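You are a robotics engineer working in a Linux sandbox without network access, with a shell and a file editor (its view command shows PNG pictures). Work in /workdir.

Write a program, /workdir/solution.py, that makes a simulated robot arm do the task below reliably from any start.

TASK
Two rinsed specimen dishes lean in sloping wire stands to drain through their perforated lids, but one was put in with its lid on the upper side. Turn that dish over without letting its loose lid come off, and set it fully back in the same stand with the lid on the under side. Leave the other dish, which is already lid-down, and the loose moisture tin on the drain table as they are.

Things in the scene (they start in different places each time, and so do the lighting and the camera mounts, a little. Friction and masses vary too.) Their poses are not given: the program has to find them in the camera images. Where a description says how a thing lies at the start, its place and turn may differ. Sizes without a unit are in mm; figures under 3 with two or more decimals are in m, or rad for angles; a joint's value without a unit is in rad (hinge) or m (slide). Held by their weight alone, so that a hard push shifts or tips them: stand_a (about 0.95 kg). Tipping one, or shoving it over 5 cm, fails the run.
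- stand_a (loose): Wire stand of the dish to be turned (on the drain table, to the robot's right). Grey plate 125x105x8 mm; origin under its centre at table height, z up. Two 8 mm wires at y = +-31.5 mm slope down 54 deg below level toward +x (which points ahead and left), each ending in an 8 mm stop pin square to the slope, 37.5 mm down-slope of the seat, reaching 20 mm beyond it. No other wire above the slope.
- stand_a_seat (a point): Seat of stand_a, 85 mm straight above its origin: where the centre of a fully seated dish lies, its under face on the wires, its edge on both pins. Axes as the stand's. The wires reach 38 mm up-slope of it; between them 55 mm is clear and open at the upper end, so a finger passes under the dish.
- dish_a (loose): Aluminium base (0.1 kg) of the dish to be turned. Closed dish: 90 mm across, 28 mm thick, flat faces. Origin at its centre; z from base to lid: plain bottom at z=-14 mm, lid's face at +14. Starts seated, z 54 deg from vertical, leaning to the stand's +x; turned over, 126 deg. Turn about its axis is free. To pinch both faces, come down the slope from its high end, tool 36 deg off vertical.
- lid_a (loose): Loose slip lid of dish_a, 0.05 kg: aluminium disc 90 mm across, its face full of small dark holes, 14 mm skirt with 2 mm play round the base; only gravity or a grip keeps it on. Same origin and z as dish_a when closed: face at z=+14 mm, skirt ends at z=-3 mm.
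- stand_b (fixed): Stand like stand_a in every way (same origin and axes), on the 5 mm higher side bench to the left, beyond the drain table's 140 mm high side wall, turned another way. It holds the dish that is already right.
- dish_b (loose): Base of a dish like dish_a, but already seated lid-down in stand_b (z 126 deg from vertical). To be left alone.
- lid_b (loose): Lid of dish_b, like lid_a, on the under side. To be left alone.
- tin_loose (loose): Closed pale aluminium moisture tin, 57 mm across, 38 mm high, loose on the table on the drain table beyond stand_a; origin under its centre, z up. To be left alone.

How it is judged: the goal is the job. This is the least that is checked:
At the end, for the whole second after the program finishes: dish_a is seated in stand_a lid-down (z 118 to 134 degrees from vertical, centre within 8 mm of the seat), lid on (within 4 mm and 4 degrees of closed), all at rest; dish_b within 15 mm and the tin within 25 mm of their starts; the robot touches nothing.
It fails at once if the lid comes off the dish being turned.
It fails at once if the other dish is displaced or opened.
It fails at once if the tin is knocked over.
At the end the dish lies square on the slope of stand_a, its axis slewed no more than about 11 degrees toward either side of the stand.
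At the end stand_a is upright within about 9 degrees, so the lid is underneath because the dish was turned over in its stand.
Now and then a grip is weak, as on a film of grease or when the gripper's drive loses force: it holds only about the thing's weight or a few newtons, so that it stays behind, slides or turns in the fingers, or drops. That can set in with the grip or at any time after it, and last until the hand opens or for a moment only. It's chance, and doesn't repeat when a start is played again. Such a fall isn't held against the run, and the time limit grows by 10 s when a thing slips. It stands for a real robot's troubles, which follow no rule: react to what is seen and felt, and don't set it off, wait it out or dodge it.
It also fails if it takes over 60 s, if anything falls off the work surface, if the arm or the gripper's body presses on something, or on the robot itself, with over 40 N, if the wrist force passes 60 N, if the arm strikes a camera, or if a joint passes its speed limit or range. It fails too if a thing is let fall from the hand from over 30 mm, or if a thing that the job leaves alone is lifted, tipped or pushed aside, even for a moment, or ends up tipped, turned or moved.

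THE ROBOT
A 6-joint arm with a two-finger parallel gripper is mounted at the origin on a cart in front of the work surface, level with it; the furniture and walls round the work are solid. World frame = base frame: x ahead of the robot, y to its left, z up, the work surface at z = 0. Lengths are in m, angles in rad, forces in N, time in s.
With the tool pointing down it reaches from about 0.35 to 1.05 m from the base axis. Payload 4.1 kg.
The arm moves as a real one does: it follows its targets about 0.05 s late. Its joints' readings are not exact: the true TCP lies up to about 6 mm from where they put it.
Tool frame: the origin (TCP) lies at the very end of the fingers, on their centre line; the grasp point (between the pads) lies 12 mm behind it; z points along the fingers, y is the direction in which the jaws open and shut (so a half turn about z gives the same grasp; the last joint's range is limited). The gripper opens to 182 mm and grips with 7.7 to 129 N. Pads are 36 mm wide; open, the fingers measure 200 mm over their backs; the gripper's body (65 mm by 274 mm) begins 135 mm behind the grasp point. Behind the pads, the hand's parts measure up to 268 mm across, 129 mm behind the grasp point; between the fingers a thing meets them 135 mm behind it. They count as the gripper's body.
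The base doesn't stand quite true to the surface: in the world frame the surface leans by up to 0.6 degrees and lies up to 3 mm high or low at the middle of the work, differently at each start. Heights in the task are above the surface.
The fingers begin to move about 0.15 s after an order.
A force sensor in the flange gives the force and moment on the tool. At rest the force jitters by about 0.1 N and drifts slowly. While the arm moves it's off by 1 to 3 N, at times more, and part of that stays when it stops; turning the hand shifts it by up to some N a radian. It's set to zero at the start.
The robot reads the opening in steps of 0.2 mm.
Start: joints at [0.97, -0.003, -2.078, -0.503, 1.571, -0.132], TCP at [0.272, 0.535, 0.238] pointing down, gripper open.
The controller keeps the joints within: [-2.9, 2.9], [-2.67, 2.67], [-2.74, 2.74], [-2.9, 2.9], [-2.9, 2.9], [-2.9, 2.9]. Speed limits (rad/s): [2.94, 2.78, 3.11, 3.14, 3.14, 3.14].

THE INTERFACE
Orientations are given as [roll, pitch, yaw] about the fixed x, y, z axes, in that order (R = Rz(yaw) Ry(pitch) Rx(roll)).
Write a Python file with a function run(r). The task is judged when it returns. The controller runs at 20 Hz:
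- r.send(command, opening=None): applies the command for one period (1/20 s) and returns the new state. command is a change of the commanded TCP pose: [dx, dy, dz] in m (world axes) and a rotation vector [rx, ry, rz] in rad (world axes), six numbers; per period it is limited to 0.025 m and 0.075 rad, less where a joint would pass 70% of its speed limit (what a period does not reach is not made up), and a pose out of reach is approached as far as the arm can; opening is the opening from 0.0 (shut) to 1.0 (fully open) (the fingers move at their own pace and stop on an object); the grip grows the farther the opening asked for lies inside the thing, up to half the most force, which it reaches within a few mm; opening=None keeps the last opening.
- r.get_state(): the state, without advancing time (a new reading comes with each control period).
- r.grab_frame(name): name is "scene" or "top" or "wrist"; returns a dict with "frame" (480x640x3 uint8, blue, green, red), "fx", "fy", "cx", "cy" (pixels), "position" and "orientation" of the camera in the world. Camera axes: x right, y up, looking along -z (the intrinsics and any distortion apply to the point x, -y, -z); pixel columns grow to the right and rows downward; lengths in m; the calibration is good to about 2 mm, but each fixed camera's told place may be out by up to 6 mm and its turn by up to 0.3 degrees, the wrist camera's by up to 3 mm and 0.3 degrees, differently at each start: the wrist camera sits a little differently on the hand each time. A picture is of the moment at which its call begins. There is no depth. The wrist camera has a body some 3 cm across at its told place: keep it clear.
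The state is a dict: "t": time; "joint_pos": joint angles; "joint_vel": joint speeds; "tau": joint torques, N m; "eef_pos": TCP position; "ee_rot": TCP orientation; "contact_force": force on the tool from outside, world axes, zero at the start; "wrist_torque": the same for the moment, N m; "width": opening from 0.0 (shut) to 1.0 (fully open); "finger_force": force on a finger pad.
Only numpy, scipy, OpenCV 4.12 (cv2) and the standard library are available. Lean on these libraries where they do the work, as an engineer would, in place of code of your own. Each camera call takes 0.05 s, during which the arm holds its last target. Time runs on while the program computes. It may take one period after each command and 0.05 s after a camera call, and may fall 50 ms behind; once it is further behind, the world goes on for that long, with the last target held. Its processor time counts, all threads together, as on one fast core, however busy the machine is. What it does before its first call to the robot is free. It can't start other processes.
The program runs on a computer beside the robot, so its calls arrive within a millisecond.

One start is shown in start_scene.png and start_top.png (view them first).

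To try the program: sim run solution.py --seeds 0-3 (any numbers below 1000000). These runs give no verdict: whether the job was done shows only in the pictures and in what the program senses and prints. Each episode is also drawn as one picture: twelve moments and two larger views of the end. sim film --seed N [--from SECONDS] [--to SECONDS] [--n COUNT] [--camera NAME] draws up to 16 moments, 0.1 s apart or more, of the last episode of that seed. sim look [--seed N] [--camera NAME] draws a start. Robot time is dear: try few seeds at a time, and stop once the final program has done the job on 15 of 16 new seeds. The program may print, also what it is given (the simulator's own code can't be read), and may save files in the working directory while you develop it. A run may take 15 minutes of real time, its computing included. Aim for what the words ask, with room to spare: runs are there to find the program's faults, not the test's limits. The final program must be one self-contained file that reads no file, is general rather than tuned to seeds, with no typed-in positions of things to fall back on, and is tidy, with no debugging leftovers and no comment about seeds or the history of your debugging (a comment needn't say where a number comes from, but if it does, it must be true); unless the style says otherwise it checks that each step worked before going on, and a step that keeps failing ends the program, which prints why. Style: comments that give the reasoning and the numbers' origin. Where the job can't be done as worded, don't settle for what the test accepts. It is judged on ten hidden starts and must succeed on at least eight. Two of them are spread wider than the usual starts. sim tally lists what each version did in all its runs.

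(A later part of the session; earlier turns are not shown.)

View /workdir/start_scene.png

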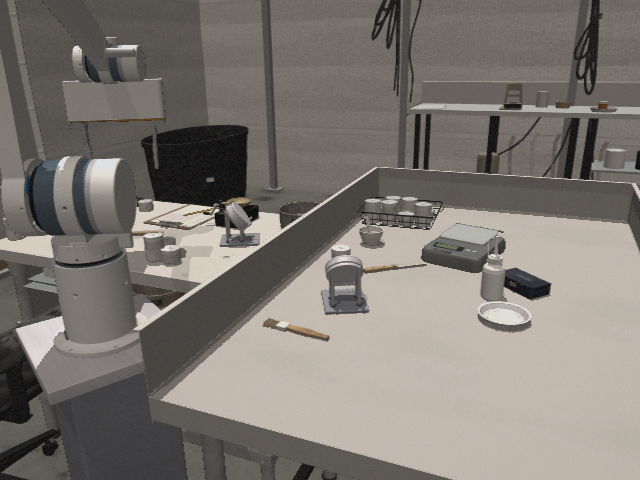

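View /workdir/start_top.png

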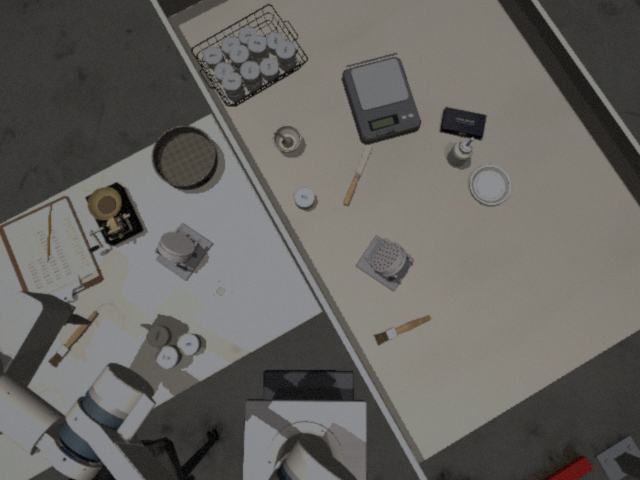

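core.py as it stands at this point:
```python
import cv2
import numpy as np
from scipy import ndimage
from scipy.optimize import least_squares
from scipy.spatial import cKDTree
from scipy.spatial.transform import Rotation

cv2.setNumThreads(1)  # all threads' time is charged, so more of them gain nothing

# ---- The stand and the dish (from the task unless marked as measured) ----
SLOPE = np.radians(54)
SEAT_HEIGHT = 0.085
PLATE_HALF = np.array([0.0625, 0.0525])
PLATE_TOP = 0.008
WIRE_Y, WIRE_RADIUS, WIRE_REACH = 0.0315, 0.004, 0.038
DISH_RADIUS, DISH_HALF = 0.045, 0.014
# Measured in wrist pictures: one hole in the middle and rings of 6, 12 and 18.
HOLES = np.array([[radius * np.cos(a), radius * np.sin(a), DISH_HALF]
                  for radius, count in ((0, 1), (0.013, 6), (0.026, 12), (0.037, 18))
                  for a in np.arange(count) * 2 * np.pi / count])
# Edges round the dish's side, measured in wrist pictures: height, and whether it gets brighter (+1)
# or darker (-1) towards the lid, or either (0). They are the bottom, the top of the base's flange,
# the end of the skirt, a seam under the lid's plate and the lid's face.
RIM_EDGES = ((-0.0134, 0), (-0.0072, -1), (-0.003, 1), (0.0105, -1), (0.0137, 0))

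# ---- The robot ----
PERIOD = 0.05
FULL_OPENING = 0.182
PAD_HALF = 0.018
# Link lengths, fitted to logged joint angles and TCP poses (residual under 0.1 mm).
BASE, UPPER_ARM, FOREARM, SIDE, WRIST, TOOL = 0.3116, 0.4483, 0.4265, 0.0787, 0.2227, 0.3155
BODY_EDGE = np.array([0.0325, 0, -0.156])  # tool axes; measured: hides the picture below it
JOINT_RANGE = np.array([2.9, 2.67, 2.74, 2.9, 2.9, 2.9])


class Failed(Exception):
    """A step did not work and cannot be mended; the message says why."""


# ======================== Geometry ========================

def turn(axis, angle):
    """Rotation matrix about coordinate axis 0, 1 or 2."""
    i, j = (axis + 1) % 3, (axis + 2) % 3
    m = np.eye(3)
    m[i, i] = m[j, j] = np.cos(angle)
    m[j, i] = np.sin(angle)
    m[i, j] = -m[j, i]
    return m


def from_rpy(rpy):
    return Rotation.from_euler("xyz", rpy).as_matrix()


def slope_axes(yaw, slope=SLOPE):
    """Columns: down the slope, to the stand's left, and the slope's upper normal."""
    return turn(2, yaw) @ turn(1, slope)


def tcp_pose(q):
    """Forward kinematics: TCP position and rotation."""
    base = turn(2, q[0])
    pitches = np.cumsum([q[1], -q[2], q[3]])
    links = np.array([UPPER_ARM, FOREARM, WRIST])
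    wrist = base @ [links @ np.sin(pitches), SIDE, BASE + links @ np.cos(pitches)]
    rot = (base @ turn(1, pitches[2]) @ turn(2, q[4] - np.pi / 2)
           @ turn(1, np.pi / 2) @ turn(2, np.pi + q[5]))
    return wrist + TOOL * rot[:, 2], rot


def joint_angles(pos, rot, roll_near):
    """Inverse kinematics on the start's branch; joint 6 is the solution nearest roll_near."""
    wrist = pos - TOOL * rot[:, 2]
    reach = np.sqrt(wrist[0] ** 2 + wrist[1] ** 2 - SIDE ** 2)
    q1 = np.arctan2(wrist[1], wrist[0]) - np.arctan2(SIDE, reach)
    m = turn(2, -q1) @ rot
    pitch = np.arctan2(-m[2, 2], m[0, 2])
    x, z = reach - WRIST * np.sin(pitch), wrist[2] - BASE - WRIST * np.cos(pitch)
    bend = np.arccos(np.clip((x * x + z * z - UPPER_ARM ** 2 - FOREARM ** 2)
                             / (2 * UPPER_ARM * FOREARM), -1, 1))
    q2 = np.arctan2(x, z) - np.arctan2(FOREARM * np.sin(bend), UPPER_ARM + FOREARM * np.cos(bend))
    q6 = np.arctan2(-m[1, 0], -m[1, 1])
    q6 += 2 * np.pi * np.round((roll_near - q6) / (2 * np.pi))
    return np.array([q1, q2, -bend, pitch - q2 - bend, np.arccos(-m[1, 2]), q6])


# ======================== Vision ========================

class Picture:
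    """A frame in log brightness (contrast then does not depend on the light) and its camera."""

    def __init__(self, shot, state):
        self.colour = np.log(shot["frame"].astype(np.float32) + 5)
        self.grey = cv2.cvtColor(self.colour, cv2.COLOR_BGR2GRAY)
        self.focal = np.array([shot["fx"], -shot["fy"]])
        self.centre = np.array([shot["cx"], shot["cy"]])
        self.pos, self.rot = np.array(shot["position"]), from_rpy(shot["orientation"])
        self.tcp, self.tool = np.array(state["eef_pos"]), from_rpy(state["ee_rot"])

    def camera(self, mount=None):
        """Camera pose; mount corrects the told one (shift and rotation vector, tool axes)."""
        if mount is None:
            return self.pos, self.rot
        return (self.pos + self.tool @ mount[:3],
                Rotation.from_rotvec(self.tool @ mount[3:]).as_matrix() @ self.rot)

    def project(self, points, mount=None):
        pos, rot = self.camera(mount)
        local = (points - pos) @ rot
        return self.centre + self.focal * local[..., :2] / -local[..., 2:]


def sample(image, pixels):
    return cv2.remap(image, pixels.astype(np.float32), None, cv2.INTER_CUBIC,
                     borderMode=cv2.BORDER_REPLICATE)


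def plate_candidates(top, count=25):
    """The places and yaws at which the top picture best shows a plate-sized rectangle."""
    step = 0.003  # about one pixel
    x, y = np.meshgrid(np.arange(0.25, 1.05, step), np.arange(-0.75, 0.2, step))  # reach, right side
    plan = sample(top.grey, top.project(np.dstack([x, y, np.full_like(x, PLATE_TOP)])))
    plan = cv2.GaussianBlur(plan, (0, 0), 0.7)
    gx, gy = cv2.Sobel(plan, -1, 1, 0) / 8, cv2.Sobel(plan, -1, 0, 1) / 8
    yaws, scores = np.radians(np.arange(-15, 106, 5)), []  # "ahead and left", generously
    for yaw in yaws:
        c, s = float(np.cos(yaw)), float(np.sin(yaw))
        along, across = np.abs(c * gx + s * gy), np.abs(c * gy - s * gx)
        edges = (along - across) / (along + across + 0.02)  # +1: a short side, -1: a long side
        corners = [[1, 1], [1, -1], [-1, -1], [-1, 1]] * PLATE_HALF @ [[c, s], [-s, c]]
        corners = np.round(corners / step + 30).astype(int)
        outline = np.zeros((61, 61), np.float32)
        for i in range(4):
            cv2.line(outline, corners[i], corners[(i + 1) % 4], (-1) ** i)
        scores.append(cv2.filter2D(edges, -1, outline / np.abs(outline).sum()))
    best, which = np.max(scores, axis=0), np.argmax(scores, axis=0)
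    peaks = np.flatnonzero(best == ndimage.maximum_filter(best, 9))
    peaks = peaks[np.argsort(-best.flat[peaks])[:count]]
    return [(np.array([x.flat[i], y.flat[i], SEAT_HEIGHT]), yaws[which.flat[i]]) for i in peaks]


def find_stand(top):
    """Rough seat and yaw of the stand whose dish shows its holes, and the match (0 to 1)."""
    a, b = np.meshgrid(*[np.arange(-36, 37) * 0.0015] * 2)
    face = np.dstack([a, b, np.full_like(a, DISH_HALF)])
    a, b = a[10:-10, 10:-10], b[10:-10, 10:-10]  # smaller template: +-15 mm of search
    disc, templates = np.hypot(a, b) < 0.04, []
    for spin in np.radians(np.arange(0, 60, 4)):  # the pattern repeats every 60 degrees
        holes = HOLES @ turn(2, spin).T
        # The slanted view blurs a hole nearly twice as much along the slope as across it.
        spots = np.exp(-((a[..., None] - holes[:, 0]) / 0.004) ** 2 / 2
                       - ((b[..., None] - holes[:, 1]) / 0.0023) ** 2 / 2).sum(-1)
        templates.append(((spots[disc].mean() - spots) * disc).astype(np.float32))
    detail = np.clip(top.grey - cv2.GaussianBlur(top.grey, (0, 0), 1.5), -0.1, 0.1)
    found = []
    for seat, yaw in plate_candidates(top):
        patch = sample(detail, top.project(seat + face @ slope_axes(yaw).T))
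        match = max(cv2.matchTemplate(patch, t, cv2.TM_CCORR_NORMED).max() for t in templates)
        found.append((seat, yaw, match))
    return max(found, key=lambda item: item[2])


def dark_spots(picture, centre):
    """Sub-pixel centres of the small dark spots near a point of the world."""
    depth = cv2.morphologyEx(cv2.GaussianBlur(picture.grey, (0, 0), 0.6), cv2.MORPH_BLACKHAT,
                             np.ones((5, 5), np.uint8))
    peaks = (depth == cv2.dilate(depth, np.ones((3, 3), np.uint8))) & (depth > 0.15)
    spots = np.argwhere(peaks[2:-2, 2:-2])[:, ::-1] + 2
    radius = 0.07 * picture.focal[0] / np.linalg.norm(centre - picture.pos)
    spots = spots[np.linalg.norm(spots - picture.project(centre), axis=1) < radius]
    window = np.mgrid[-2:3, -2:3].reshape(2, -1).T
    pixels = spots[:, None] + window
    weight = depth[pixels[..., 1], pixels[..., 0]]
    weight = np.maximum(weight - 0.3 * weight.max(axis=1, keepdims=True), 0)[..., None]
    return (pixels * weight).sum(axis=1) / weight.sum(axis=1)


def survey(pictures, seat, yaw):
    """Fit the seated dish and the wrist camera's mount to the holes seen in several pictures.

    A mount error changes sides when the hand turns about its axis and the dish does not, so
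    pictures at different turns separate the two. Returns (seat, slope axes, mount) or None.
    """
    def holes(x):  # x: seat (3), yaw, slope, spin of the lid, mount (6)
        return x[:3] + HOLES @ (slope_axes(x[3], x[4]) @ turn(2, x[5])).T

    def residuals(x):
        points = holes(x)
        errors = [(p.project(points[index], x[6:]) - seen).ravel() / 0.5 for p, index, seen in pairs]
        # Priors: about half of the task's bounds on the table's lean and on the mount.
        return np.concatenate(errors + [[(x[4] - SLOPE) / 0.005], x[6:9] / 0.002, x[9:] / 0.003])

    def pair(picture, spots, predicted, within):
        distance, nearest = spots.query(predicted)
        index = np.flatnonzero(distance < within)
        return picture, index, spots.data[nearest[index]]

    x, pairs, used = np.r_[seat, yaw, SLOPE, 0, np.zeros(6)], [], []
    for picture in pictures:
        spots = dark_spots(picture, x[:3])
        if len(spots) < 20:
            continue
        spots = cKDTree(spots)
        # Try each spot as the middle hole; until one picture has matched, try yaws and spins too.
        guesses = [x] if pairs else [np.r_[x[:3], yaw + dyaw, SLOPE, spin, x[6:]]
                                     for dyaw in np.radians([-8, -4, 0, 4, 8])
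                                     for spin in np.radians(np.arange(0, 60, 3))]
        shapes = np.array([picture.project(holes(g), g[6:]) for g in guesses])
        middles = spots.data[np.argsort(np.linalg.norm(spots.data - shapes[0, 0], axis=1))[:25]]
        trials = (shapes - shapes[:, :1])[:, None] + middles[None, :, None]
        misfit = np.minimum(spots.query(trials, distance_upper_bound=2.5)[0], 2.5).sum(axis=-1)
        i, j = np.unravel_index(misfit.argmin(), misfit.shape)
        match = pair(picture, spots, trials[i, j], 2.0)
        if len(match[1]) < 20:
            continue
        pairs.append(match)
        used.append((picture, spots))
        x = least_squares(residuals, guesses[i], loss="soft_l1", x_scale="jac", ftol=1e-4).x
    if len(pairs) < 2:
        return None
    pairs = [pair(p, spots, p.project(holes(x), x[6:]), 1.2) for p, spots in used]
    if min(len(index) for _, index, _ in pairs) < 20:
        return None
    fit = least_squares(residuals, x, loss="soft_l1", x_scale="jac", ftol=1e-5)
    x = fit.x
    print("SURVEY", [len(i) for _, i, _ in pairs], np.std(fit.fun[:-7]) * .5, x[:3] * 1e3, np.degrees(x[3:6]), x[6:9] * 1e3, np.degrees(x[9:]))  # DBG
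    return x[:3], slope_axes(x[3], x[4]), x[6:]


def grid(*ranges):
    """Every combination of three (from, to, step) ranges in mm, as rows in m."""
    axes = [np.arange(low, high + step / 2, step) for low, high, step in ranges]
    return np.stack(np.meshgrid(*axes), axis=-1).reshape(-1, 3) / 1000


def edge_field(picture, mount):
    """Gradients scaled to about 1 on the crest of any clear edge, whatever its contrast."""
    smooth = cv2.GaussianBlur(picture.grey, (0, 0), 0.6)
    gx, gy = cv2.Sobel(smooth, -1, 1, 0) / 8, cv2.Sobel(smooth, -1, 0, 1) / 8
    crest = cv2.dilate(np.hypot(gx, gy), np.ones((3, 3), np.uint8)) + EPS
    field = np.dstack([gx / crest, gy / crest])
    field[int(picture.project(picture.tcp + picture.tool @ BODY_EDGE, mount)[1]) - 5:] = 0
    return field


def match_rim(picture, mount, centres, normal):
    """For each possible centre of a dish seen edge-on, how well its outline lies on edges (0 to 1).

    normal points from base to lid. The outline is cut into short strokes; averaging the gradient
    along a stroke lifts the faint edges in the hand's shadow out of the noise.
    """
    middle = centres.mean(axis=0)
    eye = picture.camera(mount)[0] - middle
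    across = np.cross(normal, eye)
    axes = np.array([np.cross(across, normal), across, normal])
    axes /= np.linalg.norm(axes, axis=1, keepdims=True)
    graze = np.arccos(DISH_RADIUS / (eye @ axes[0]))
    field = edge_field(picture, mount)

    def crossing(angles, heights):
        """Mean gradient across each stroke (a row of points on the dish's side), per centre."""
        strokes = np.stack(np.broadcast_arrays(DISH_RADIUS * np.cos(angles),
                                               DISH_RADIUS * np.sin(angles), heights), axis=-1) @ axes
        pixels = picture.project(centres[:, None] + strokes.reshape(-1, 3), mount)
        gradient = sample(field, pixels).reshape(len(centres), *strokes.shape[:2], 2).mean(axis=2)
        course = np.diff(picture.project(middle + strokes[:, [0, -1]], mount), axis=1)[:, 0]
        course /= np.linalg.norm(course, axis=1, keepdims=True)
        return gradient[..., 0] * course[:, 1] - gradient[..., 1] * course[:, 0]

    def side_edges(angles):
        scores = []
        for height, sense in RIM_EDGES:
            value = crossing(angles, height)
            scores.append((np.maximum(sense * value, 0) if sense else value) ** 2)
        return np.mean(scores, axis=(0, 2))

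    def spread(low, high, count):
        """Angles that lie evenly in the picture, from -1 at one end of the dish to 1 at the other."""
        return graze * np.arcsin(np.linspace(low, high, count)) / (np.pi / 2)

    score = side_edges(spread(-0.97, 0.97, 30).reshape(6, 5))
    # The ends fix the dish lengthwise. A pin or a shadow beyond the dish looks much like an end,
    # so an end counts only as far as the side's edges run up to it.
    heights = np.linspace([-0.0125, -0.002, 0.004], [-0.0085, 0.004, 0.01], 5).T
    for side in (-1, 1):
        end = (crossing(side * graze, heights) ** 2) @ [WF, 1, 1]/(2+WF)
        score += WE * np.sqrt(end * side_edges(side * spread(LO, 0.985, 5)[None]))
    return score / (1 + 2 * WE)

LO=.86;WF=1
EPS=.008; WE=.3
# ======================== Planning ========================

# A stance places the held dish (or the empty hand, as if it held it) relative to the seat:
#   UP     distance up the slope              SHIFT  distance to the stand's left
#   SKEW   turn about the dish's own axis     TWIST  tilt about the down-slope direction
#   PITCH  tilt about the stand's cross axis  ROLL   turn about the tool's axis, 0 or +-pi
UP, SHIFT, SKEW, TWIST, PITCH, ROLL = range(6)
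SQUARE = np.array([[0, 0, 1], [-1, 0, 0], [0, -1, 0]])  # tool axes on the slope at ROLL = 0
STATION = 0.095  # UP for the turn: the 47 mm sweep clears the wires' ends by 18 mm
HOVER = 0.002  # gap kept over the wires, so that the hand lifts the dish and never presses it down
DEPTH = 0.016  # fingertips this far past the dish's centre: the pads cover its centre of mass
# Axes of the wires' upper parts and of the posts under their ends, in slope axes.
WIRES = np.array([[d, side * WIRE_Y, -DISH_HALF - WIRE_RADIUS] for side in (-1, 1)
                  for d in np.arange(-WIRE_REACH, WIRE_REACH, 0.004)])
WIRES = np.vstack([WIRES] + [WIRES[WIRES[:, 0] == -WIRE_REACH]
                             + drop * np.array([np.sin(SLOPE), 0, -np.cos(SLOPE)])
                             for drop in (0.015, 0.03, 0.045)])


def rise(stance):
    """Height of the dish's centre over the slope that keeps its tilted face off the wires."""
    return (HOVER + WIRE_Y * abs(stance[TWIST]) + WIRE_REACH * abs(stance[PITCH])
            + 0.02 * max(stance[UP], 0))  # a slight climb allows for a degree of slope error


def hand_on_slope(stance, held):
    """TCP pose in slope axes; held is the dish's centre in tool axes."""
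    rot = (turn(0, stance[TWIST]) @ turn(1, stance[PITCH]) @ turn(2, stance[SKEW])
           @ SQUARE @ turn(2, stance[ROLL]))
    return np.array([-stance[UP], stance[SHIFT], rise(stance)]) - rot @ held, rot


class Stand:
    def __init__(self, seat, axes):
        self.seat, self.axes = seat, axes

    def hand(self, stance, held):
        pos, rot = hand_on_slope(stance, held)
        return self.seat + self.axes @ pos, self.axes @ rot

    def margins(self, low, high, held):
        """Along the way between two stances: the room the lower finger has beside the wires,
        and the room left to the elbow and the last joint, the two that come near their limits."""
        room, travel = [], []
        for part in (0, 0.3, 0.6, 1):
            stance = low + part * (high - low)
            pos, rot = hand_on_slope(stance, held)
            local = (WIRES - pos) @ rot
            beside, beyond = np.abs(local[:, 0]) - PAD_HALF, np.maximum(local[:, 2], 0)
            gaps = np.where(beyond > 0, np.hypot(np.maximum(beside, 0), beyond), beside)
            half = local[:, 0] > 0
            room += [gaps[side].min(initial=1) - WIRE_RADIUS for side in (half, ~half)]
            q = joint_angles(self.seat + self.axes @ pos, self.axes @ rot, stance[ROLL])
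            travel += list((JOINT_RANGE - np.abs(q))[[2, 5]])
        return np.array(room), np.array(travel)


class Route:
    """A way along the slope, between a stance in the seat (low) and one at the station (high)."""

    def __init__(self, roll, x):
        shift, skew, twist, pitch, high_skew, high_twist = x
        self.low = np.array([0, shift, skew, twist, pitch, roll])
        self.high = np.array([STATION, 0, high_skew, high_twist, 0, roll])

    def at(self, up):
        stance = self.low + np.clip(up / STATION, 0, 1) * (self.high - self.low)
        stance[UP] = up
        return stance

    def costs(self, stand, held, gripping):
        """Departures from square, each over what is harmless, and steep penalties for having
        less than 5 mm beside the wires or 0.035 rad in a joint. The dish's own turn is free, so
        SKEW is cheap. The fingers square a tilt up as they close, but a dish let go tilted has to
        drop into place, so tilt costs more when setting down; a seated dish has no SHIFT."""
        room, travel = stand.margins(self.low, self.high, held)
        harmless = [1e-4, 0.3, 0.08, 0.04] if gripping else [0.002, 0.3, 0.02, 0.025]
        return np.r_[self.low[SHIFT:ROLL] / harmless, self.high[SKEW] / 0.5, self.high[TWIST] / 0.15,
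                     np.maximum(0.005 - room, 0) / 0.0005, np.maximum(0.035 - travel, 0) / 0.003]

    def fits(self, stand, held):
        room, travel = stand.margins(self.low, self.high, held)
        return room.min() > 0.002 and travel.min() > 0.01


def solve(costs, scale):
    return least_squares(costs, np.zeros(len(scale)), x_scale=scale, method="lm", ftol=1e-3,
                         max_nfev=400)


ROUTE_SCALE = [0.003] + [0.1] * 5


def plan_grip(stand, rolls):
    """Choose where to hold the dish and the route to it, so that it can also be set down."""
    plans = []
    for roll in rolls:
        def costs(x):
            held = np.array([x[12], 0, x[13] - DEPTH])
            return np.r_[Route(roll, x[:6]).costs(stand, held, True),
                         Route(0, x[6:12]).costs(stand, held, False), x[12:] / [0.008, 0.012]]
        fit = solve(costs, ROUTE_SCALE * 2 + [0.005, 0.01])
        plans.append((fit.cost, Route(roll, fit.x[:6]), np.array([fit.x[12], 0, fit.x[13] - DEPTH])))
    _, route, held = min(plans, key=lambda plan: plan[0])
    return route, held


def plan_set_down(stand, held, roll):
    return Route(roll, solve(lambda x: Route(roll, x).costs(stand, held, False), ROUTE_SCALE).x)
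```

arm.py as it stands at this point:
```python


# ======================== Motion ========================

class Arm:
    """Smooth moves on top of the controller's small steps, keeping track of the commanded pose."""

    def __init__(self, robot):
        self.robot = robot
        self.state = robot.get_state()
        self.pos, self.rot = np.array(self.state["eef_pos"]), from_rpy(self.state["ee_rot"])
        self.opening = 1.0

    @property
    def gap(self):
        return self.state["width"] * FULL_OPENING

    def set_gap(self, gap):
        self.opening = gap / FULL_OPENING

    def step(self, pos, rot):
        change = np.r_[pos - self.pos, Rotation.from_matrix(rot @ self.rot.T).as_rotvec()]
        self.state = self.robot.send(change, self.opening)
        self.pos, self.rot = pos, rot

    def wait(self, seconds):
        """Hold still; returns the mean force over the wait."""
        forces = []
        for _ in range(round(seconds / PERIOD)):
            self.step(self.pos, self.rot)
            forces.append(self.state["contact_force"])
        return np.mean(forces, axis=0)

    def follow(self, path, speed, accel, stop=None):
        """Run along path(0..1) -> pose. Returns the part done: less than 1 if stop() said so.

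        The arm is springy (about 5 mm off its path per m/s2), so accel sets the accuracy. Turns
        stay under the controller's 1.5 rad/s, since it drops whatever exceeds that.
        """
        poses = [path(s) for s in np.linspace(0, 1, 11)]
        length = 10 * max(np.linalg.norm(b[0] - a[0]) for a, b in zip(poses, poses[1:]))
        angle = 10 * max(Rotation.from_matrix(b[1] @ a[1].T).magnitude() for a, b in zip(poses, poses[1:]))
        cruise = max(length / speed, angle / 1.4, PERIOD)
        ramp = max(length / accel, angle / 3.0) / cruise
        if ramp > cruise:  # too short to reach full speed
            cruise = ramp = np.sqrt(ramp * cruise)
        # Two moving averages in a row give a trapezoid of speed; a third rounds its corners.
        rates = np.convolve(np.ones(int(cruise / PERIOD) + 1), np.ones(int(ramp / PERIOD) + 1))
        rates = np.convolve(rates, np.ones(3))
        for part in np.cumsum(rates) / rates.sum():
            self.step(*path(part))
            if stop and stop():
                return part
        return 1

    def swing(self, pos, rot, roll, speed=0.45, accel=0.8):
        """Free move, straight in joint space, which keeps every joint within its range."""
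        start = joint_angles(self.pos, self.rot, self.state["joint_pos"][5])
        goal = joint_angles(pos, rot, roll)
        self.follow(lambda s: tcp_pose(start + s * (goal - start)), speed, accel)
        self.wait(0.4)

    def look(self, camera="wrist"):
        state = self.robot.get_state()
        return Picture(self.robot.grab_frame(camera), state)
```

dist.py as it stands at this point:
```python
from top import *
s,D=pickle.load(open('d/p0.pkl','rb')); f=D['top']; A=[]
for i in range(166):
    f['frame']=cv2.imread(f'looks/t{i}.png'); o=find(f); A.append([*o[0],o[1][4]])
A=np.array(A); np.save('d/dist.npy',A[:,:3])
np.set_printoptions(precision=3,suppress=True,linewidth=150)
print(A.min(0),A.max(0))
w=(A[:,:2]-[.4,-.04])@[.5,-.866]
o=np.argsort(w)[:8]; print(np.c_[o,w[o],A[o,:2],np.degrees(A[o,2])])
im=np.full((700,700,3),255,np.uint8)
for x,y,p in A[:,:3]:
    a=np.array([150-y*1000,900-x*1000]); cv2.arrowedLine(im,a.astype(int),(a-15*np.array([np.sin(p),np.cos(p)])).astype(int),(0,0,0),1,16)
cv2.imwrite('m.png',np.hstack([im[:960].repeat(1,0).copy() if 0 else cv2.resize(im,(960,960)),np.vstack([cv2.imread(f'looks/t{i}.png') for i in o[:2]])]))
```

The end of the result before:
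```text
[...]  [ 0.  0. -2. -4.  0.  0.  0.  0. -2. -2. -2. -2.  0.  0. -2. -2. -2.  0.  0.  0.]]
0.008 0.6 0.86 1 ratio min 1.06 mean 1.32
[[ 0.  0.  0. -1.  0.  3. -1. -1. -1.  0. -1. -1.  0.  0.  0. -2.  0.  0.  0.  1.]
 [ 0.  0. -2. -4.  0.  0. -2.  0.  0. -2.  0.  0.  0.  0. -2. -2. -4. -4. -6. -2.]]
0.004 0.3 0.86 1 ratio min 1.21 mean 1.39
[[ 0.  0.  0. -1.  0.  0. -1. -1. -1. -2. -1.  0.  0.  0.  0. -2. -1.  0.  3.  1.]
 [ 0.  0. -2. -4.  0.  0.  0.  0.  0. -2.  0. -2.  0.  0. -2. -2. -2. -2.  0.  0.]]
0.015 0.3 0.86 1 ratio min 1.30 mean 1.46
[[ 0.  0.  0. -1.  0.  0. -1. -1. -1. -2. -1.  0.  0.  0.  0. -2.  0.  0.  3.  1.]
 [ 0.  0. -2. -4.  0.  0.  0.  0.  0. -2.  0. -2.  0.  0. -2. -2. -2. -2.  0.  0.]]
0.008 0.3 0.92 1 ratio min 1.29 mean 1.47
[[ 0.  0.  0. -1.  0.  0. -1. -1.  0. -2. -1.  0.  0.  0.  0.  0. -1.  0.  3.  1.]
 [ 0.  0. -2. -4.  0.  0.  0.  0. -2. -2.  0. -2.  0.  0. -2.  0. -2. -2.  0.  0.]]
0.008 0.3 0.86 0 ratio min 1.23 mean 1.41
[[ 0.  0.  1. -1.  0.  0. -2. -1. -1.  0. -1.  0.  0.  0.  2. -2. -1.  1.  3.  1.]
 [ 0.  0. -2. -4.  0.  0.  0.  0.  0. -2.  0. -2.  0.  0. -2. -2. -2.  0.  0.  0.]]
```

```bash
cd /workdir; cat > build.py <<'E'
s=open('core.py').read()
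head='''"""Turn the lid-up specimen dish over and set it back in its wire stand.

1. The top camera finds the stand by its plate and by the holes in the upturned lid.
2. The wrist camera measures those holes from three sides, which gives the seat to 1-3 mm.
3. The fingers come down the slope and pinch both faces, so the lid cannot come off.
4. The dish is drawn up the slope, given a half turn about the tool's axis and slid back until the
   stop pins are felt. It stays in line with the wires, so if it slips they lead it to the seat.

The half turn needs one end with the last joint near +-pi, and that joint stops at 2.9 rad. The
planner makes up the difference when gripping, by slanting the hand as far as the gap between the
wires allows and tilting it a little; the dish is then set down square.
"""
'''
s=head+s[:s.index("# ======================== Planning")]
s=s.replace("+ EPS\n","+ 0.012  # damps the noise\n")
s=s.replace("\nLO=.86;WF=1\nEPS=.008; WE=.3\n","\n\n")
s=s.replace("end = (crossing(side * graze, heights) ** 2) @ [WF, 1, 1]/(2+WF)","end = (crossing(side * graze, heights) ** 2).mean(axis=1)")
s=s.replace("WE * np.sqrt","0.25 * np.sqrt").replace("spread(LO,","spread(0.9,").replace("(1 + 2 * WE)","1.5")
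s=''.join(l for l in s.splitlines(True) if '# DBG' not in l)
s=s.replace('''    fit = least_squares(residuals, x, loss="soft_l1", x_scale="jac", ftol=1e-5)
    x = fit.x
''','''    x = least_squares(residuals, x, loss="soft_l1", x_scale="jac", ftol=1e-5).x
''')
open('solution.py','w').write(s+open('rest.py').read())
E
cat > rest.py <<'E'
# ======================== Planning ========================

# A stance places the held dish (or the empty hand, as if it held it) relative to the seat:
#   UP     distance up the slope              SHIFT  distance to the stand's left
#   SKEW   turn about the dish's own axis     TWIST  tilt about the down-slope direction
#   PITCH  tilt about the stand's cross axis  ROLL   turn about the tool's axis, 0 or +-pi
#   HELD   the dish's centre in tool axes
UP, SHIFT, SKEW, TWIST, PITCH, ROLL = range(6)
HELD = slice(6, 9)
SQUARE = np.array([[0, 0, 1], [-1, 0, 0], [0, -1, 0]])  # tool axes on the slope at ROLL = 0
STATION = 0.095  # UP for the turn: the dish's 47 mm sweep clears the wires' ends by some 18 mm
HOVER = 0.003  # gap kept over the wires, so that the hand lifts the dish and never presses it down
DEPTH = 0.016  # fingertips this far past the dish's centre: the pads cover its centre of mass
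ROUTE_SCALE = [0.003] + [0.1] * 5  # typical sizes of a route's unknowns, for the solver


def wire_points():
    """Points, in slope axes, on the axes of the wires and of the posts under their upper ends."""
    down = np.array([np.sin(SLOPE), 0, -np.cos(SLOPE)])
    wire = [[d, 0, -DISH_HALF - WIRE_RADIUS] for d in np.arange(-WIRE_REACH, WIRE_REACH, 0.004)]
    frame = np.array(wire + [wire[0] + drop * down for drop in (0.015, 0.03, 0.045)])
    return np.vstack([frame + [0, side * WIRE_Y, 0] for side in (-1, 1)])


WIRES = wire_points()


def rise(stance):
    """Height of the dish's centre over the slope that keeps its tilted face off the wires."""
    return (HOVER + WIRE_Y * abs(stance[TWIST]) + WIRE_REACH * abs(stance[PITCH])
            + 0.02 * max(stance[UP], 0)  # allows for a degree of error in the slope
            + 0.035 * abs(np.sin(stance[ROLL])))  # in the turn: clear even if the dish slides out


def free_gap(stance):
    """Opening at which the lower finger passes 6 mm under a seated dish."""
    return 2 * (DISH_HALF + rise(stance) + PAD_HALF * abs(stance[TWIST])
                + DISH_RADIUS * abs(stance[PITCH]) + 0.006)


def hand_on_slope(stance):
    """TCP position and rotation in slope axes."""
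    rot = (turn(0, stance[TWIST]) @ turn(1, stance[PITCH]) @ turn(2, stance[SKEW])
           @ SQUARE @ turn(2, stance[ROLL]))
    return np.array([-stance[UP], stance[SHIFT], rise(stance)]) - rot @ stance[HELD], rot


class Stand:
    def __init__(self, seat, axes):
        self.seat, self.axes = seat, axes

    def hand(self, stance):
        pos, rot = hand_on_slope(stance)
        return self.seat + self.axes @ pos, self.axes @ rot


class Route:
    """A way along the slope, between a stance in the seat (low) and one at the station (high)."""

    def __init__(self, stand, roll, held, x):
        shift, skew, twist, pitch, high_skew, high_twist = x
        self.stand = stand
        self.low = np.array([0, shift, skew, twist, pitch, roll, *held])
        self.high = np.array([STATION, 0, high_skew, high_twist, 0, roll, *held])

    def at(self, up):
        stance = self.low + np.clip(up / STATION, 0, 1) * (self.high - self.low)
        stance[UP] = up
        return stance

    def margins(self):
        """Along the way: the lower finger's room beside the wires, and the travel left to the
        elbow and the last joint, the two that come near their limits."""
        room, travel = [], []
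        for part in (0, 0.3, 0.6, 1):
            stance = self.at(part * STATION)
            pos, rot = hand_on_slope(stance)
            local = (WIRES - pos) @ rot
            beside, beyond = np.abs(local[:, 0]) - PAD_HALF, np.maximum(local[:, 2], 0)
            gaps = np.where(beyond > 0, np.hypot(np.maximum(beside, 0), beyond), beside)
            room += list(gaps.reshape(2, -1).min(axis=1) - WIRE_RADIUS)
            q = joint_angles(*self.stand.hand(stance), stance[ROLL])
            travel += list((JOINT_RANGE - np.abs(q))[[2, 5]])
        return np.array(room), np.array(travel)

    def costs(self, gripping):
        """Departures from square, each over what is harmless, and steep penalties for having less
        than 5 mm beside the wires (the arm hunts by 2 mm) or 0.035 rad in a joint.

        The dish's own turn is free, so SKEW is cheap. Closing fingers square a tilt up, but a dish
        let go tilted must settle, so tilt costs more when setting down. A seated dish has no SHIFT.
        """
        room, travel = self.margins()
        harmless = [1e-4, 0.3, 0.08, 0.04] if gripping else [0.002, 0.3, 0.02, 0.025]
        return np.r_[self.low[SHIFT:ROLL] / harmless, self.high[SKEW] / 0.5, self.high[TWIST] / 0.15,
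                     np.maximum(0.005 - room, 0) / 0.0005, np.maximum(0.035 - travel, 0) / 0.003]

    def checked(self):
        room, travel = self.margins()
        if room.min() < 0.002 or travel.min() < 0.01:
            raise Failed("no way between the wires within the joints' ranges")
        return self


def solve(costs, scale):
    return least_squares(costs, np.zeros(len(scale)), x_scale=scale, method="lm", ftol=1e-3,
                         max_nfev=400)


def plan_grip(stand, rolls):
    """Choose a roll, where to hold the dish and the route to it, so that it can also be set down."""
    def routes(x, roll):
        held = [x[12], 0, x[13] - DEPTH]
        return Route(stand, roll, held, x[:6]), Route(stand, 0, held, x[6:12])

    def costs(x, roll):
        grip, set_down = routes(x, roll)
        return np.r_[grip.costs(True), set_down.costs(False), x[12:] / [0.008, 0.012]]

    fits = {roll: solve(lambda x: costs(x, roll), ROUTE_SCALE * 2 + [0.005, 0.01]) for roll in rolls}
    best = min(fits, key=lambda roll: fits[roll].cost)
    return routes(fits[best].x, best)[0].checked()


def plan_set_down(stand, held):
    fit = solve(lambda x: Route(stand, 0, held, x).costs(False), ROUTE_SCALE)
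    return Route(stand, 0, held, fit.x).checked()


# ======================== Motion ========================

class Arm:
    """Smooth moves on top of the controller's small steps, keeping track of the commanded pose."""

    def __init__(self, robot):
        self.robot = robot
        self.state = robot.get_state()
        self.pos, self.rot = self.measured_pose()
        self.asked_gap = FULL_OPENING

    def measured_pose(self):
        return np.array(self.state["eef_pos"]), from_rpy(self.state["ee_rot"])

    @property
    def gap(self):
        return self.state["width"] * FULL_OPENING

    @property
    def force(self):
        return np.array(self.state["contact_force"])

    def step(self, pos, rot):
        change = np.r_[pos - self.pos, Rotation.from_matrix(rot @ self.rot.T).as_rotvec()]
        self.state = self.robot.send(change, self.asked_gap / FULL_OPENING)
        self.pos, self.rot = pos, rot

    def wait(self, seconds):
        """Hold still; returns the mean force over the last 0.15 s."""
        forces = []
        for _ in range(round(seconds / PERIOD)):
            self.step(self.pos, self.rot)
            forces.append(self.force)
        return np.mean(forces[-3:], axis=0)

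    def move_fingers(self, gap):
        """Go to an opening at 20 mm/s a finger, so that the dish is lifted or lowered gently."""
        for self.asked_gap in np.linspace(self.gap, gap, int(abs(gap - self.gap) / 0.002) + 2)[1:]:
            self.wait(PERIOD)
        self.wait(0.3)  # the fingers lag by 0.15 s

    def follow(self, path, speed, accel, stop=None):
        """Run along path(0..1) -> pose. Returns the part done, which is 1 unless stop() said so.

        The arm is springy (measured: about 5 mm off its path per m/s2), so accel sets the accuracy.
        Turns stay under the controller's 1.5 rad/s, since it drops whatever exceeds that.
        """
        positions, rotations = zip(*(path(s) for s in np.linspace(0, 1, 11)))
        rotations = Rotation.from_matrix(rotations)
        length = 10 * np.linalg.norm(np.diff(positions, axis=0), axis=1).max()
        angle = 10 * (rotations[1:] * rotations[:-1].inv()).magnitude().max()
        cruise = max(length / speed, angle / 1.4, PERIOD)
        ramp = max(length / accel, angle / 3.0) / cruise
        if ramp > cruise:  # too short to reach full speed
            cruise = ramp = np.sqrt(ramp * cruise)
        # Two boxes convolved give a trapezoid of speed; a third rounds its corners.
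        rates = np.convolve(np.ones(int(cruise / PERIOD) + 1), np.ones(int(ramp / PERIOD) + 1))
        rates = np.convolve(rates, np.ones(3))
        for part in np.cumsum(rates) / rates.sum():
            self.step(*path(part))
            if stop and stop():
                return part
        return 1

    def swing(self, pos, rot, roll):
        """Free move, straight in joint space, which keeps every joint within its range."""
        goal = joint_angles(pos, rot, roll)
        for _ in range(2):
            start = joint_angles(self.pos, self.rot, self.state["joint_pos"][5])
            self.follow(lambda s: tcp_pose(start + s * (goal - start)), speed=0.45, accel=0.8)
            self.wait(0.5)
            if np.linalg.norm(self.measured_pose()[0] - pos) < 0.004:
                return
            self.pos, self.rot = self.measured_pose()  # the controller dropped part of the move
        raise Failed("the arm does not arrive where it is sent")

    def look(self, camera="wrist"):
        state = self.robot.get_state()
        return Picture(self.robot.grab_frame(camera), state)


# ======================== The job ========================

TRIES = 3
GRIP_GAP = 0.022  # 6 mm inside the dish: the full 64 N, yet the fingers cannot snap shut if it goes
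BUMP = 6.0  # N; well over the sensor's error at the speeds used on the slope
TOUCH = 2.5  # N; the same when creeping, and too little to move the 0.95 kg stand
SLIP = 0.007  # less is within twice the rim match's scatter, and the pins centre the dish anyway
CREEP = 0.012  # the last stretch, in which the pins are felt for
RIM_SEEN = 0.25  # rim match; a dish in plain view was measured at 0.3 and more


class Job:
    def __init__(self, robot):
        self.arm = Arm(robot)
        self.stand = self.mount = self.stance = None
        self.midplane = 0  # where the plane between the pads appears along the tool's y

    # ---- Looking ----

    def find(self):
        for _ in range(TRIES):
            seat, yaw, match = find_stand(self.arm.look("top"))
            if match > 0.45:  # measured: the lid matches 0.58 and more, clutter 0.33 at most
                self.stand = Stand(seat, slope_axes(yaw))
                return
        raise Failed("the top camera shows no stand with a lid-up dish")

    def measure(self):
        """Survey the lid from above, turning the hand the way the grip will probably need."""
        seat, normal = self.stand.seat, self.stand.axes[:, 2]
        yaw = np.arctan2(normal[1], normal[0])
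        way = -np.copysign(1, joint_angles(seat, self.stand.axes @ SQUARE, 0)[5])
        # 0.1 m over the side wall, and a little ahead so that the lid shows from all sides.
        above = seat + turn(2, yaw) @ [0.04, 0, 0.16]
        self.arm.asked_gap = FULL_OPENING  # out of the picture
        pictures = []
        for quarter in (-1, 0, 1, 0, -1):  # the way back serves only if the first three fail
            roll = way * quarter * np.pi / 2
            self.arm.swing(above, slope_axes(yaw, np.pi / 2) @ SQUARE @ turn(2, roll), roll)
            pictures.append(self.arm.look())
            found = len(pictures) >= 3 and survey(pictures, seat, yaw)
            if found and abs(found[0][2] - SEAT_HEIGHT) < 0.015:  # table, arm and camera errors
                self.stand, self.mount = Stand(*found[:2]), found[2]
                return
        raise Failed("the wrist camera shows no lid-up dish seated in the stand")

    def see_seated(self, lid_down):
        """From the station: the dish's offset from the seat (slope axes), or None if none is seen."""
        picture = self.arm.look()
        offsets = grid((-14, 8, 2), (-7, 7, 1), (-5, 5, 0.5))
        centres = self.stand.seat + offsets @ self.stand.axes.T
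        normal = self.stand.axes[:, 2] * (-1 if lid_down else 1)
        match = match_rim(picture, self.mount, centres, normal)
        if match.max() < RIM_SEEN or match.max() < match_rim(picture, self.mount, centres, -normal).max():
            return None
        # Distance along the line of sight is weakly seen; of equal matches take the nearest.
        return offsets[np.argmax(match - 0.03 * (np.linalg.norm(offsets, axis=1) / 0.008) ** 2)]

    def match_held(self, places):
        """The best of some places (tool axes) for the dish in the hand. The lid is towards +y."""
        picture = self.arm.look()
        match = match_rim(picture, self.mount, picture.tcp + places @ picture.tool.T, picture.tool[:, 1])
        return places[match.argmax()], match.max()

    def see_held(self):
        """Where the dish is in the hand: as the stance has it, unless it is seen to have slipped."""
        held = self.stance[HELD]
        # Out to 42 mm past the fingertips: beyond that the pads have lost it.
        seen, match = self.match_held(grid((-30, 30, 1), (0, 0, 1), (-32, 42, 2)) + [0, self.midplane, 0])
        seen[1] = 0
        if match < RIM_SEEN or np.linalg.norm(seen - held) < SLIP:
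            return held.copy()
        print(f"The dish has slipped {1000 * np.linalg.norm(seen - held):.0f} mm in the fingers.")
        return seen

    # ---- Feeling ----

    def holding(self):
        return abs(self.arm.gap - 2 * DISH_HALF) < 0.002

    def firm(self):
        return self.holding() and self.arm.state["finger_force"] > 30  # half the usual grip

    # ---- Moving on the slope ----

    def go(self, goal, stop=None, speed=0.07, accel=0.12):
        """Move to a stance; False if stop() ended the move early."""
        start = self.stance
        part = self.arm.follow(lambda s: self.stand.hand(start + s * (goal - start)), speed, accel, stop)
        self.stance = start + part * (goal - start)
        return part == 1

    def go_guarded(self, goal, carrying):
        """Move to a stance; False if something was bumped or the carried dish was lost."""
        rest = self.arm.wait(0.15)
        return self.go(goal, lambda: np.linalg.norm(self.arm.force - rest) > BUMP
                       or (carrying and not self.holding()))

    def feel_for_pins(self, goal):
        """Creep down until the pins push back. In a weak grip they push the dish back instead,
        unfelt; it is on them at the goal all the same, which lies well past the seat."""
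        rest = self.arm.wait(0.3)
        self.go(goal, lambda: (rest - self.arm.force) @ self.stand.axes[:, 0] > TOUCH,
                speed=0.012, accel=0.05)

    def dish_up(self, held):
        """How far up the slope the dish is, if it lies at that place in the hand."""
        pos, rot = hand_on_slope(self.stance)
        return -(pos + rot @ held)[0]

    def let_go(self):
        self.arm.move_fingers(free_gap(self.stance))

    # ---- Steps ----

    def go_to_station(self, route):
        self.arm.asked_gap = free_gap(route.at(0.06))  # UP at which the fingertips pass the rim
        self.arm.swing(*self.stand.hand(route.high), route.high[ROLL])
        self.stance = route.high

    def correct_height(self):
        """The survey cannot see a mount error along the tool; from the side it shows as height."""
        offset = self.see_seated(lid_down=False)
        if offset is not None:
            self.stand.seat = self.stand.seat + offset[2] * self.stand.axes[:, 2]

    def grip(self, route):
        """Bring the open fingers down round the seated dish and close them; False if blocked."""
        if not self.go_guarded(route.low, carrying=False):
            print("The fingers met something on the way down.")
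            return False
        self.arm.move_fingers(GRIP_GAP)
        if not self.holding():
            print(f"The fingers closed to {1000 * self.arm.gap:.0f} mm, not the dish's 28.")
            return False
        places = route.low[HELD] + grid((-3, 3, 1), (-1, 1, 0.25), (-4, 4, 2))
        self.midplane = self.match_held(places)[0][1]
        return True

    def draw_out(self, route):
        """Draw the dish up to the station, looking once while it is still on the wires. Returns
        None if it came along firmly, otherwise how far it has slid down the fingers."""
        for up in (0.02, STATION):
            self.go(route.at(up), stop=lambda: not self.firm())
            if not self.holding():
                return 0
            held = self.see_held()
            if not self.firm() or not np.array_equal(held, self.stance[HELD]):
                return max(self.stance[UP] - self.dish_up(held), 0)
        return None

    def take_out(self, route):
        """Get the dish to the station in a sound grip. If that fails the hand is left open at the
        station, and the stand has to be measured again."""
        for _ in range(TRIES):
            if not self.grip(route):
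                break
            slid = self.draw_out(route)
            if slid is None:
                return True
            if not self.holding():
                print("The dish slid out of the fingers.")
                break
            print("The grip is poor: putting the dish back to grip it afresh.")
            if self.stance[UP] <= slid + CREEP or self.go_guarded(route.at(slid + CREEP), carrying=True):
                self.feel_for_pins(route.at(slid - 0.006))
            self.arm.move_fingers(free_gap(route.at(0.06)))
        self.let_go()
        self.go(route.high)
        return False

    def turn_over(self):
        """The half turn. There is no safe place to stop in it, so it runs to its end."""
        route = plan_set_down(self.stand, self.stance[HELD])
        self.go(route.high)
        return route

    def set_down(self, route):
        """Slide the dish down to the pins, following any slip in the hand, and leave it there."""
        for _ in range(2 * TRIES):
            if not self.holding():
                print("The dish slid out of the fingers.")
                break
            held = self.see_held()
            if not np.array_equal(held, self.stance[HELD]):
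                route = plan_set_down(self.stand, held)
                self.go(route.at(np.clip(self.dish_up(held), CREEP, STATION)))
            if self.stance[UP] < CREEP + 0.001:
                self.feel_for_pins(route.at(-0.01))
                break
            if not self.go_guarded(route.at(CREEP), carrying=True):
                self.go(route.at(min(self.stance[UP] + 0.01, STATION)))  # take the load off and look
        else:
            raise Failed("the dish keeps meeting something on its way into the stand")
        self.let_go()
        self.go(route.at(min(STATION, STATION - DEPTH - route.high[HELD][2] + CREEP)))

    def confirm_seated(self):
        """True if the dish lies lid-down in the seat, set down again if need be; False if no
        lid-down dish is in the stand."""
        for _ in range(TRIES):
            self.arm.wait(0.3)
            offset = self.see_seated(lid_down=True)
            if offset is None:
                return False
            if np.linalg.norm(offset) < 0.008:
                return True
            print("The dish is not fully in its seat: setting it down again.")
            route = plan_grip(self.stand, [0])
            self.go_to_station(route)
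            if not self.grip(route):
                raise Failed("cannot grip the dish to seat it")
            self.go(route.at(CREEP))
            self.set_down(route)
        raise Failed("the dish does not settle in its seat")

    def do(self):
        self.find()
        for _ in range(TRIES):
            self.measure()
            route = plan_grip(self.stand, [np.pi, -np.pi])
            self.go_to_station(route)
            self.correct_height()
            if not self.take_out(route):
                continue
            self.set_down(self.turn_over())
            if self.confirm_seated():
                return
            print("No lid-down dish is seen in the stand: looking again from above.")
        raise Failed(f"the dish is not turned over after {TRIES} tries")


def run(r):
    try:
        Job(r).do()
        print("Done: the dish is seated lid-down.")
    except Failed as why:
        print(f"Stopped: {why}.")
E
python3 build.py; cat > dist2.py <<'E'
from solution import *
import pickle
s,D=pickle.load(open('d/p0.pkl','rb')); f=D['top']; ref=cv2.imread('looks/t0.png',0); sift=cv2.SIFT_create(contrastThreshold=.015)
m=np.zeros_like(ref); m[:240]=255; m[320:355,370:445]=255; m[200:300,:160]=255
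k0,d0=sift.detectAndCompute(ref,m); A=[]
for i in range(166):
    im=cv2.imread(f'looks/t{i}.png'); k,d=sift.detectAndCompute(im,None)
    mm=[a for a,b in cv2.BFMatcher().knnMatch(d0,d,2) if a.distance<.75*b.distance]
    H,inl=cv2.estimateAffinePartial2D(np.float32([k[a.trainIdx].pt for a in mm]),np.float32([k0[a.queryIdx].pt for a in mm]))
    f['frame']=im; p=Picture(f,s); seat,yaw,ma=find_stand(p)
    uv=H@np.r_[p.project(seat*[1,1,0]),1]; r=p.rot@np.r_[(uv-p.centre)/p.focal,-1]; q=p.pos-r*p.pos[2]/r[2]
    A.append([q[0],q[1],yaw-np.arctan2(H[1,0],H[0,0]),ma])
A=np.array(A); np.save('d/dist2.npy',A); np.set_printoptions(precision=3,suppress=True); print(A[[1,2,7,10,20,21,22,23]],A.min(0),A.max(0))
E
python3 dist2.py; cat > t9.py <<'E'
from solution import *
np.set_printoptions(precision=3,suppress=True,linewidth=190)
A=np.load('d/dist2.npy')[:,:3]; A=np.vstack([A,[[.41,-.17,.2],[.42,-.14,.45],[.75,-.4,1.4],[.42,-.4,1.5],[.6,-.1,.1]]]); O=[]
box=grid((-33,33,33),(-137,137,13.7),(-210,-141,69))
for i,(x,y,psi) in enumerate(A):
    st=Stand(np.array([x,y,.085]),slope_axes(psi))
    try: g=plan_grip(st,[np.pi,-np.pi]); p=plan_set_down(st,g.low[HELD])
    except Failed as e: print(i,x,y,psi,e); continue
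    S=[r.at(u) for r in (g,p) for u in np.linspace(-.01,.095,8)]+[g.high+s*(p.high-g.high) for s in np.linspace(0,1,20)]
    w=1;tr=1;j4=1
    for s in S:
        pos,R=st.hand(s); P=pos+box@R.T; w=min(w,np.hypot(np.maximum((P[:,:2]-[.4,-.04])@[.5,-.866]-.008,0),np.maximum(P[:,2]-.14,0)).min())
        q=joint_angles(pos,R,s[ROLL]); tr=min(tr,(JOINT_RANGE-abs(q)).min()); j4=min(j4,BASE+UPPER_ARM*np.cos(q[1])+FOREARM*np.cos(q[1]-q[2]))
    O.append([i,x,y,np.degrees(psi),w,tr,j4,*g.low[2:5],g.low[8],*p.low[1:5]])
O=np.array(O)
for c in (4,5,6): print(O[np.argsort(O[:,c])[:6]],'\n')
E
python3 t9.py
```

```text
[[ 0.599 -0.237  0.935  0.759]
 [ 0.513 -0.269  0.663  0.74 ]
 [ 0.444 -0.173  0.33   0.739]
 [ 0.672 -0.232  0.931  0.712]
 [ 0.514 -0.206  1.111  0.604]
 [ 0.666 -0.222  0.804  0.588]
 [ 0.525 -0.359  0.965  0.702]
 [ 0.468 -0.278  0.375  0.667]] [ 0.408 -0.421  0.14   0.565] [ 0.672 -0.029  1.404  0.796]
[[170.      0.6    -0.1     5.73    0.029   0.043   0.203   0.      0.      0.     -0.016   0.      0.      0.      0.   ]
 [167.      0.42   -0.14   25.783   0.051   0.03    0.372   0.189   0.174   0.087   0.008   0.003   0.234   0.006   0.009]
 [ 94.      0.448  -0.151  20.347   0.057   0.033   0.343   0.186   0.155   0.082  -0.      0.003   0.238   0.007   0.016]
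 [ 47.      0.44   -0.192  12.625   0.067   0.033   0.336   0.188   0.151   0.09   -0.001   0.003   0.243   0.008   0.029]
 [  7.      0.444  -0.173  18.935   0.067   0.033   0.339   0.174   0.117   0.068  -0.001   0.003   0.214   0.007   0.014]
 [166.      0.41   -0.17   11.459   0.067   0.025   0.405   0.677  -0.114  -0.026   0.057  -0.      0.274  -0.      0.001]] 

[[ 90.      0.433  -0.163  45.753   0.105   0.02    0.345   0.118  -0.017  -0.004  -0.015   0.      0.      0.      0.   ]
 [ 88.      0.451  -0.147  50.701   0.11    0.02    0.349   0.078  -0.01   -0.002  -0.016   0.      0.      0.      0.   ]
 [ 71.      0.45   -0.192  40.287   0.118   0.021   0.336   0.18   -0.06   -0.019  -0.012   0.      0.      0.      0.   ]
 [105.      0.483  -0.18   42.897   0.132   0.021   0.331   0.167  -0.095  -0.033  -0.011   0.     -0.001   0.001  -0.   ]
 [124.      0.462  -0.172  48.708   0.124   0.021   0.346   0.106  -0.013  -0.003  -0.016   0.      0.      0.      0.   ]
 [ 24.      0.483  -0.155  49.414   0.124   0.022   0.339   0.164  -0.031  -0.009  -0.015   0.      0.      0.      0.   ]] 

[[170.      0.6    -0.1     5.73    0.029   0.043   0.203   0.      0.      0.     -0.016   0.      0.      0.      0.   ]
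 [161.      0.536  -0.263  33.208   0.147   0.035   0.256  -0.164   0.02    0.003  -0.017   0.      0.      0.      0.   ]
 [ 95.      0.519  -0.155  40.451   0.093   0.035   0.257  -0.162   0.027   0.004  -0.017   0.      0.      0.      0.   ]
 [ 55.      0.618  -0.253  39.016   0.186   0.035   0.257  -0.15    0.015   0.001  -0.017   0.      0.      0.      0.   ]
 [  0.      0.523  -0.225  35.      0.111   0.035   0.258  -0.158   0.026   0.003  -0.017   0.      0.      0.      0.   ]
 [ 33.      0.639  -0.209  44.021   0.166   0.035   0.258  -0.157   0.025   0.002  -0.017   0.      0.      0.      0.   ]]
```

```bash
cd /workdir; python3 - <<'E'
s=open('rest.py').read()
s=s.replace("""        return np.r_[grip.costs(True), set_down.costs(False), x[12:] / [0.008, 0.012]]
""","""        shallow = max(x[13] - DEPTH - 0.01, 0)  # at least 35 mm of the dish stay between the pads
        return np.r_[grip.costs(True), set_down.costs(False), x[12:] / [0.008, 0.012], shallow / 0.0005]
""")
s=s.replace("self.go(route.at(min(STATION, STATION - DEPTH - route.high[HELD][2] + CREEP)))","self.go(route.high)")
open('rest.py','w').write(s)
E
cat > trace.py <<'E'

def _tr(name,fmt):
    f=getattr(Job,name)
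    def g(self,*a,**k):
        o=f(self,*a,**k); print('  %5.1f'%self.arm.state['t'],name,fmt(self,o))
        if name=='go_to_station': self.arm.robot.note(dict(seat=self.stand.seat,axes=self.stand.axes,mount=self.mount,held=self.stance[HELD].copy()))
        return o
    setattr(Job,name,g)
_tr('go_to_station',lambda s,o:(s.stand.seat,s.stance))
_tr('see_seated',lambda s,o:None if o is None else (o*1e3).round(1))
_tr('match_held',lambda s,o:'%s %.2f ff %.0f'%(((o[0]-s.stance[HELD])*1e3).round(1),o[1],s.arm.state['finger_force']))
_tr('feel_for_pins',lambda s,o:round(s.stance[UP]*1e3,1))
E
python3 build.py; python3 t9.py | head -8; cat solution.py trace.py wrap.py > try1.py; sim run try1.py --seeds 200-203
```

```text
[[170.      0.6    -0.1     5.73    0.029   0.043   0.203   0.      0.      0.     -0.016   0.      0.      0.      0.   ]
 [167.      0.42   -0.14   25.783   0.051   0.03    0.372   0.189   0.174   0.087   0.008   0.003   0.234   0.006   0.009]
 [166.      0.41   -0.17   11.459   0.053   0.011   0.365   0.39   -0.035  -0.286   0.011   0.018   0.277   0.054   0.144]
 [ 94.      0.448  -0.151  20.347   0.057   0.033   0.343   0.183   0.158   0.085  -0.      0.003   0.238   0.007   0.016]
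 [ 47.      0.44   -0.192  12.625   0.067   0.033   0.336   0.188   0.151   0.09   -0.001   0.003   0.243   0.008   0.029]
 [  7.      0.444  -0.173  18.935   0.067   0.033   0.339   0.174   0.117   0.068  -0.001   0.003   0.214   0.007   0.014]] 

[[166.      0.41   -0.17   11.459   0.053   0.011   0.365   0.39   -0.035  -0.286   0.011   0.018   0.277   0.054   0.144]
seed 200: ran (27.95 s, 0.6 s of it while the program computed)
  peaks (forces smoothed over 0.04 s; joint_speed as a share of its limit): {'wrist_N': 5.39, 'joint_speed': 0.45}
  printed:
       10.7 go_to_station (array([ 0.61 , -0.289,  0.083]), array([ 0.095,  0.   ,  0.12 , -0.027,  0.   ,  3.142, -0.004,  0.   , -0.012]))
       10.7 see_seated [4. 0. 1.]
       14.1 match_held [-1.  0.  0.] 0.32 ff 65
       15.1 match_held [-0.8  0.   0.1] 0.30 ff 65
       16.9 match_held [-0.8  0.   0.1] 0.31 ff 65
       19.8 match_held [-0.8  0.  -1.9] 0.30 ff 64
       21.8 match_held [ 0.2  0.  -1.9] 0.31 ff 64
       23.4 feel_for_pins -0.5
       26.5 see_seated [2.  0.  1.5]
    Done: the dish is seated lid-down.
    LOG 346056 t 26.5833
seed 201: ran (27.54 s, 0.64 s of it while the program computed)
  peaks (forces smoothed over 0.04 s; joint_speed as a share of its limit): {'wrist_N': 9.68, 'joint_speed': 0.47}
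  printed:
       10.3 go_to_station (array([ 0.549, -0.206,  0.077]), array([ 0.095,  0.   , -0.   ,  0.   ,  0.   ,  3.142, -0.002,  0.   , -0.015]))
       10.3 see_seated [0.  0.  1.5]
       13.7 match_held [-2.  -0.2 -2. ] 0.34 ff 65
       14.7 match_held [-2.  -0.2 -2.9] 0.32 ff 65
       16.5 match_held [-3.  -0.2 -0.9] 0.31 ff 65
       19.3 match_held [ 0.  -0.2 -0.9] 0.32 ff 64
       21.4 match_held [ 0.  -0.2 -0.9] 0.33 ff 64
       23.0 feel_for_pins -1.1
       26.1 see_seated [2.  0.  1.5]
    Done: the dish is seated lid-down.
    LOG 324745 t 26.2417
seed 202: ran (27.42 s, 0.47 s of it while the program computed)
  peaks (forces smoothed over 0.04 s; joint_speed as a share of its limit): {'wrist_N': 8.31, 'joint_speed': 0.46}
  printed:
       10.3 go_to_station (array([ 0.571, -0.198,  0.079]), array([ 0.095,  0.   ,  0.   ,  0.   ,  0.   ,  3.142,  0.   ,  0.   , -0.016]))
       10.3 see_seated [0.  0.  1.5]
       13.6 match_held [-1.  -0.8  2. ] 0.34 ff 65
       14.6 match_held [-1.  -0.8  2. ] 0.34 ff 65
       16.4 match_held [-1.  -0.8  2. ] 0.29 ff 65
       19.2 match_held [-1.  -0.8  2. ] 0.33 ff 64
       21.3 match_held [-1.  -0.8  2. ] 0.33 ff 64
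       22.9 feel_for_pins -1.1
       26.0 see_seated [2.  0.  1.5]
    Done: the dish is seated lid-down.
    LOG 367675 t 26.1167
seed 203: ran (28.46 s, 0.91 s of it while the program computed)
  peaks (forces smoothed over 0.04 s; joint_speed as a share of its limit): {'wrist_N': 5.18, 'joint_speed': 0.43}
  printed:
       11.2 go_to_station (array([ 0.634, -0.241,  0.082]), array([ 0.095,  0.   , -0.36 ,  0.102,  0.   , -3.142,  0.006,  0.   , -0.011]))
       11.2 see_seated [0. 0. 3.]
       14.8 match_held [0. 0. 2.] 0.21 ff 65
       15.8 match_held [-0.6  0.   3.2] 0.27 ff 65
       17.6 match_held [0.4 0.  1.2] 0.30 ff 65
       20.4 match_held [0.4 0.  1.2] 0.31 ff 64
       22.4 match_held [0.4 0.  1.2] 0.35 ff 64
       23.9 feel_for_pins 0.7
       27.0 see_seated [2. 0. 0.]
    Done: the dish is seated lid-down.
    LOG 329765 t 27.1583
seed 200 drawn, picture: /workdir/pics/film_15_200.png
seed 201 drawn, picture: /workdir/pics/film_15_201.png
seed 202 drawn, picture: /workdir/pics/film_15_202.png
seed 203 drawn, picture: /workdir/pics/film_15_203.png
4 run
```

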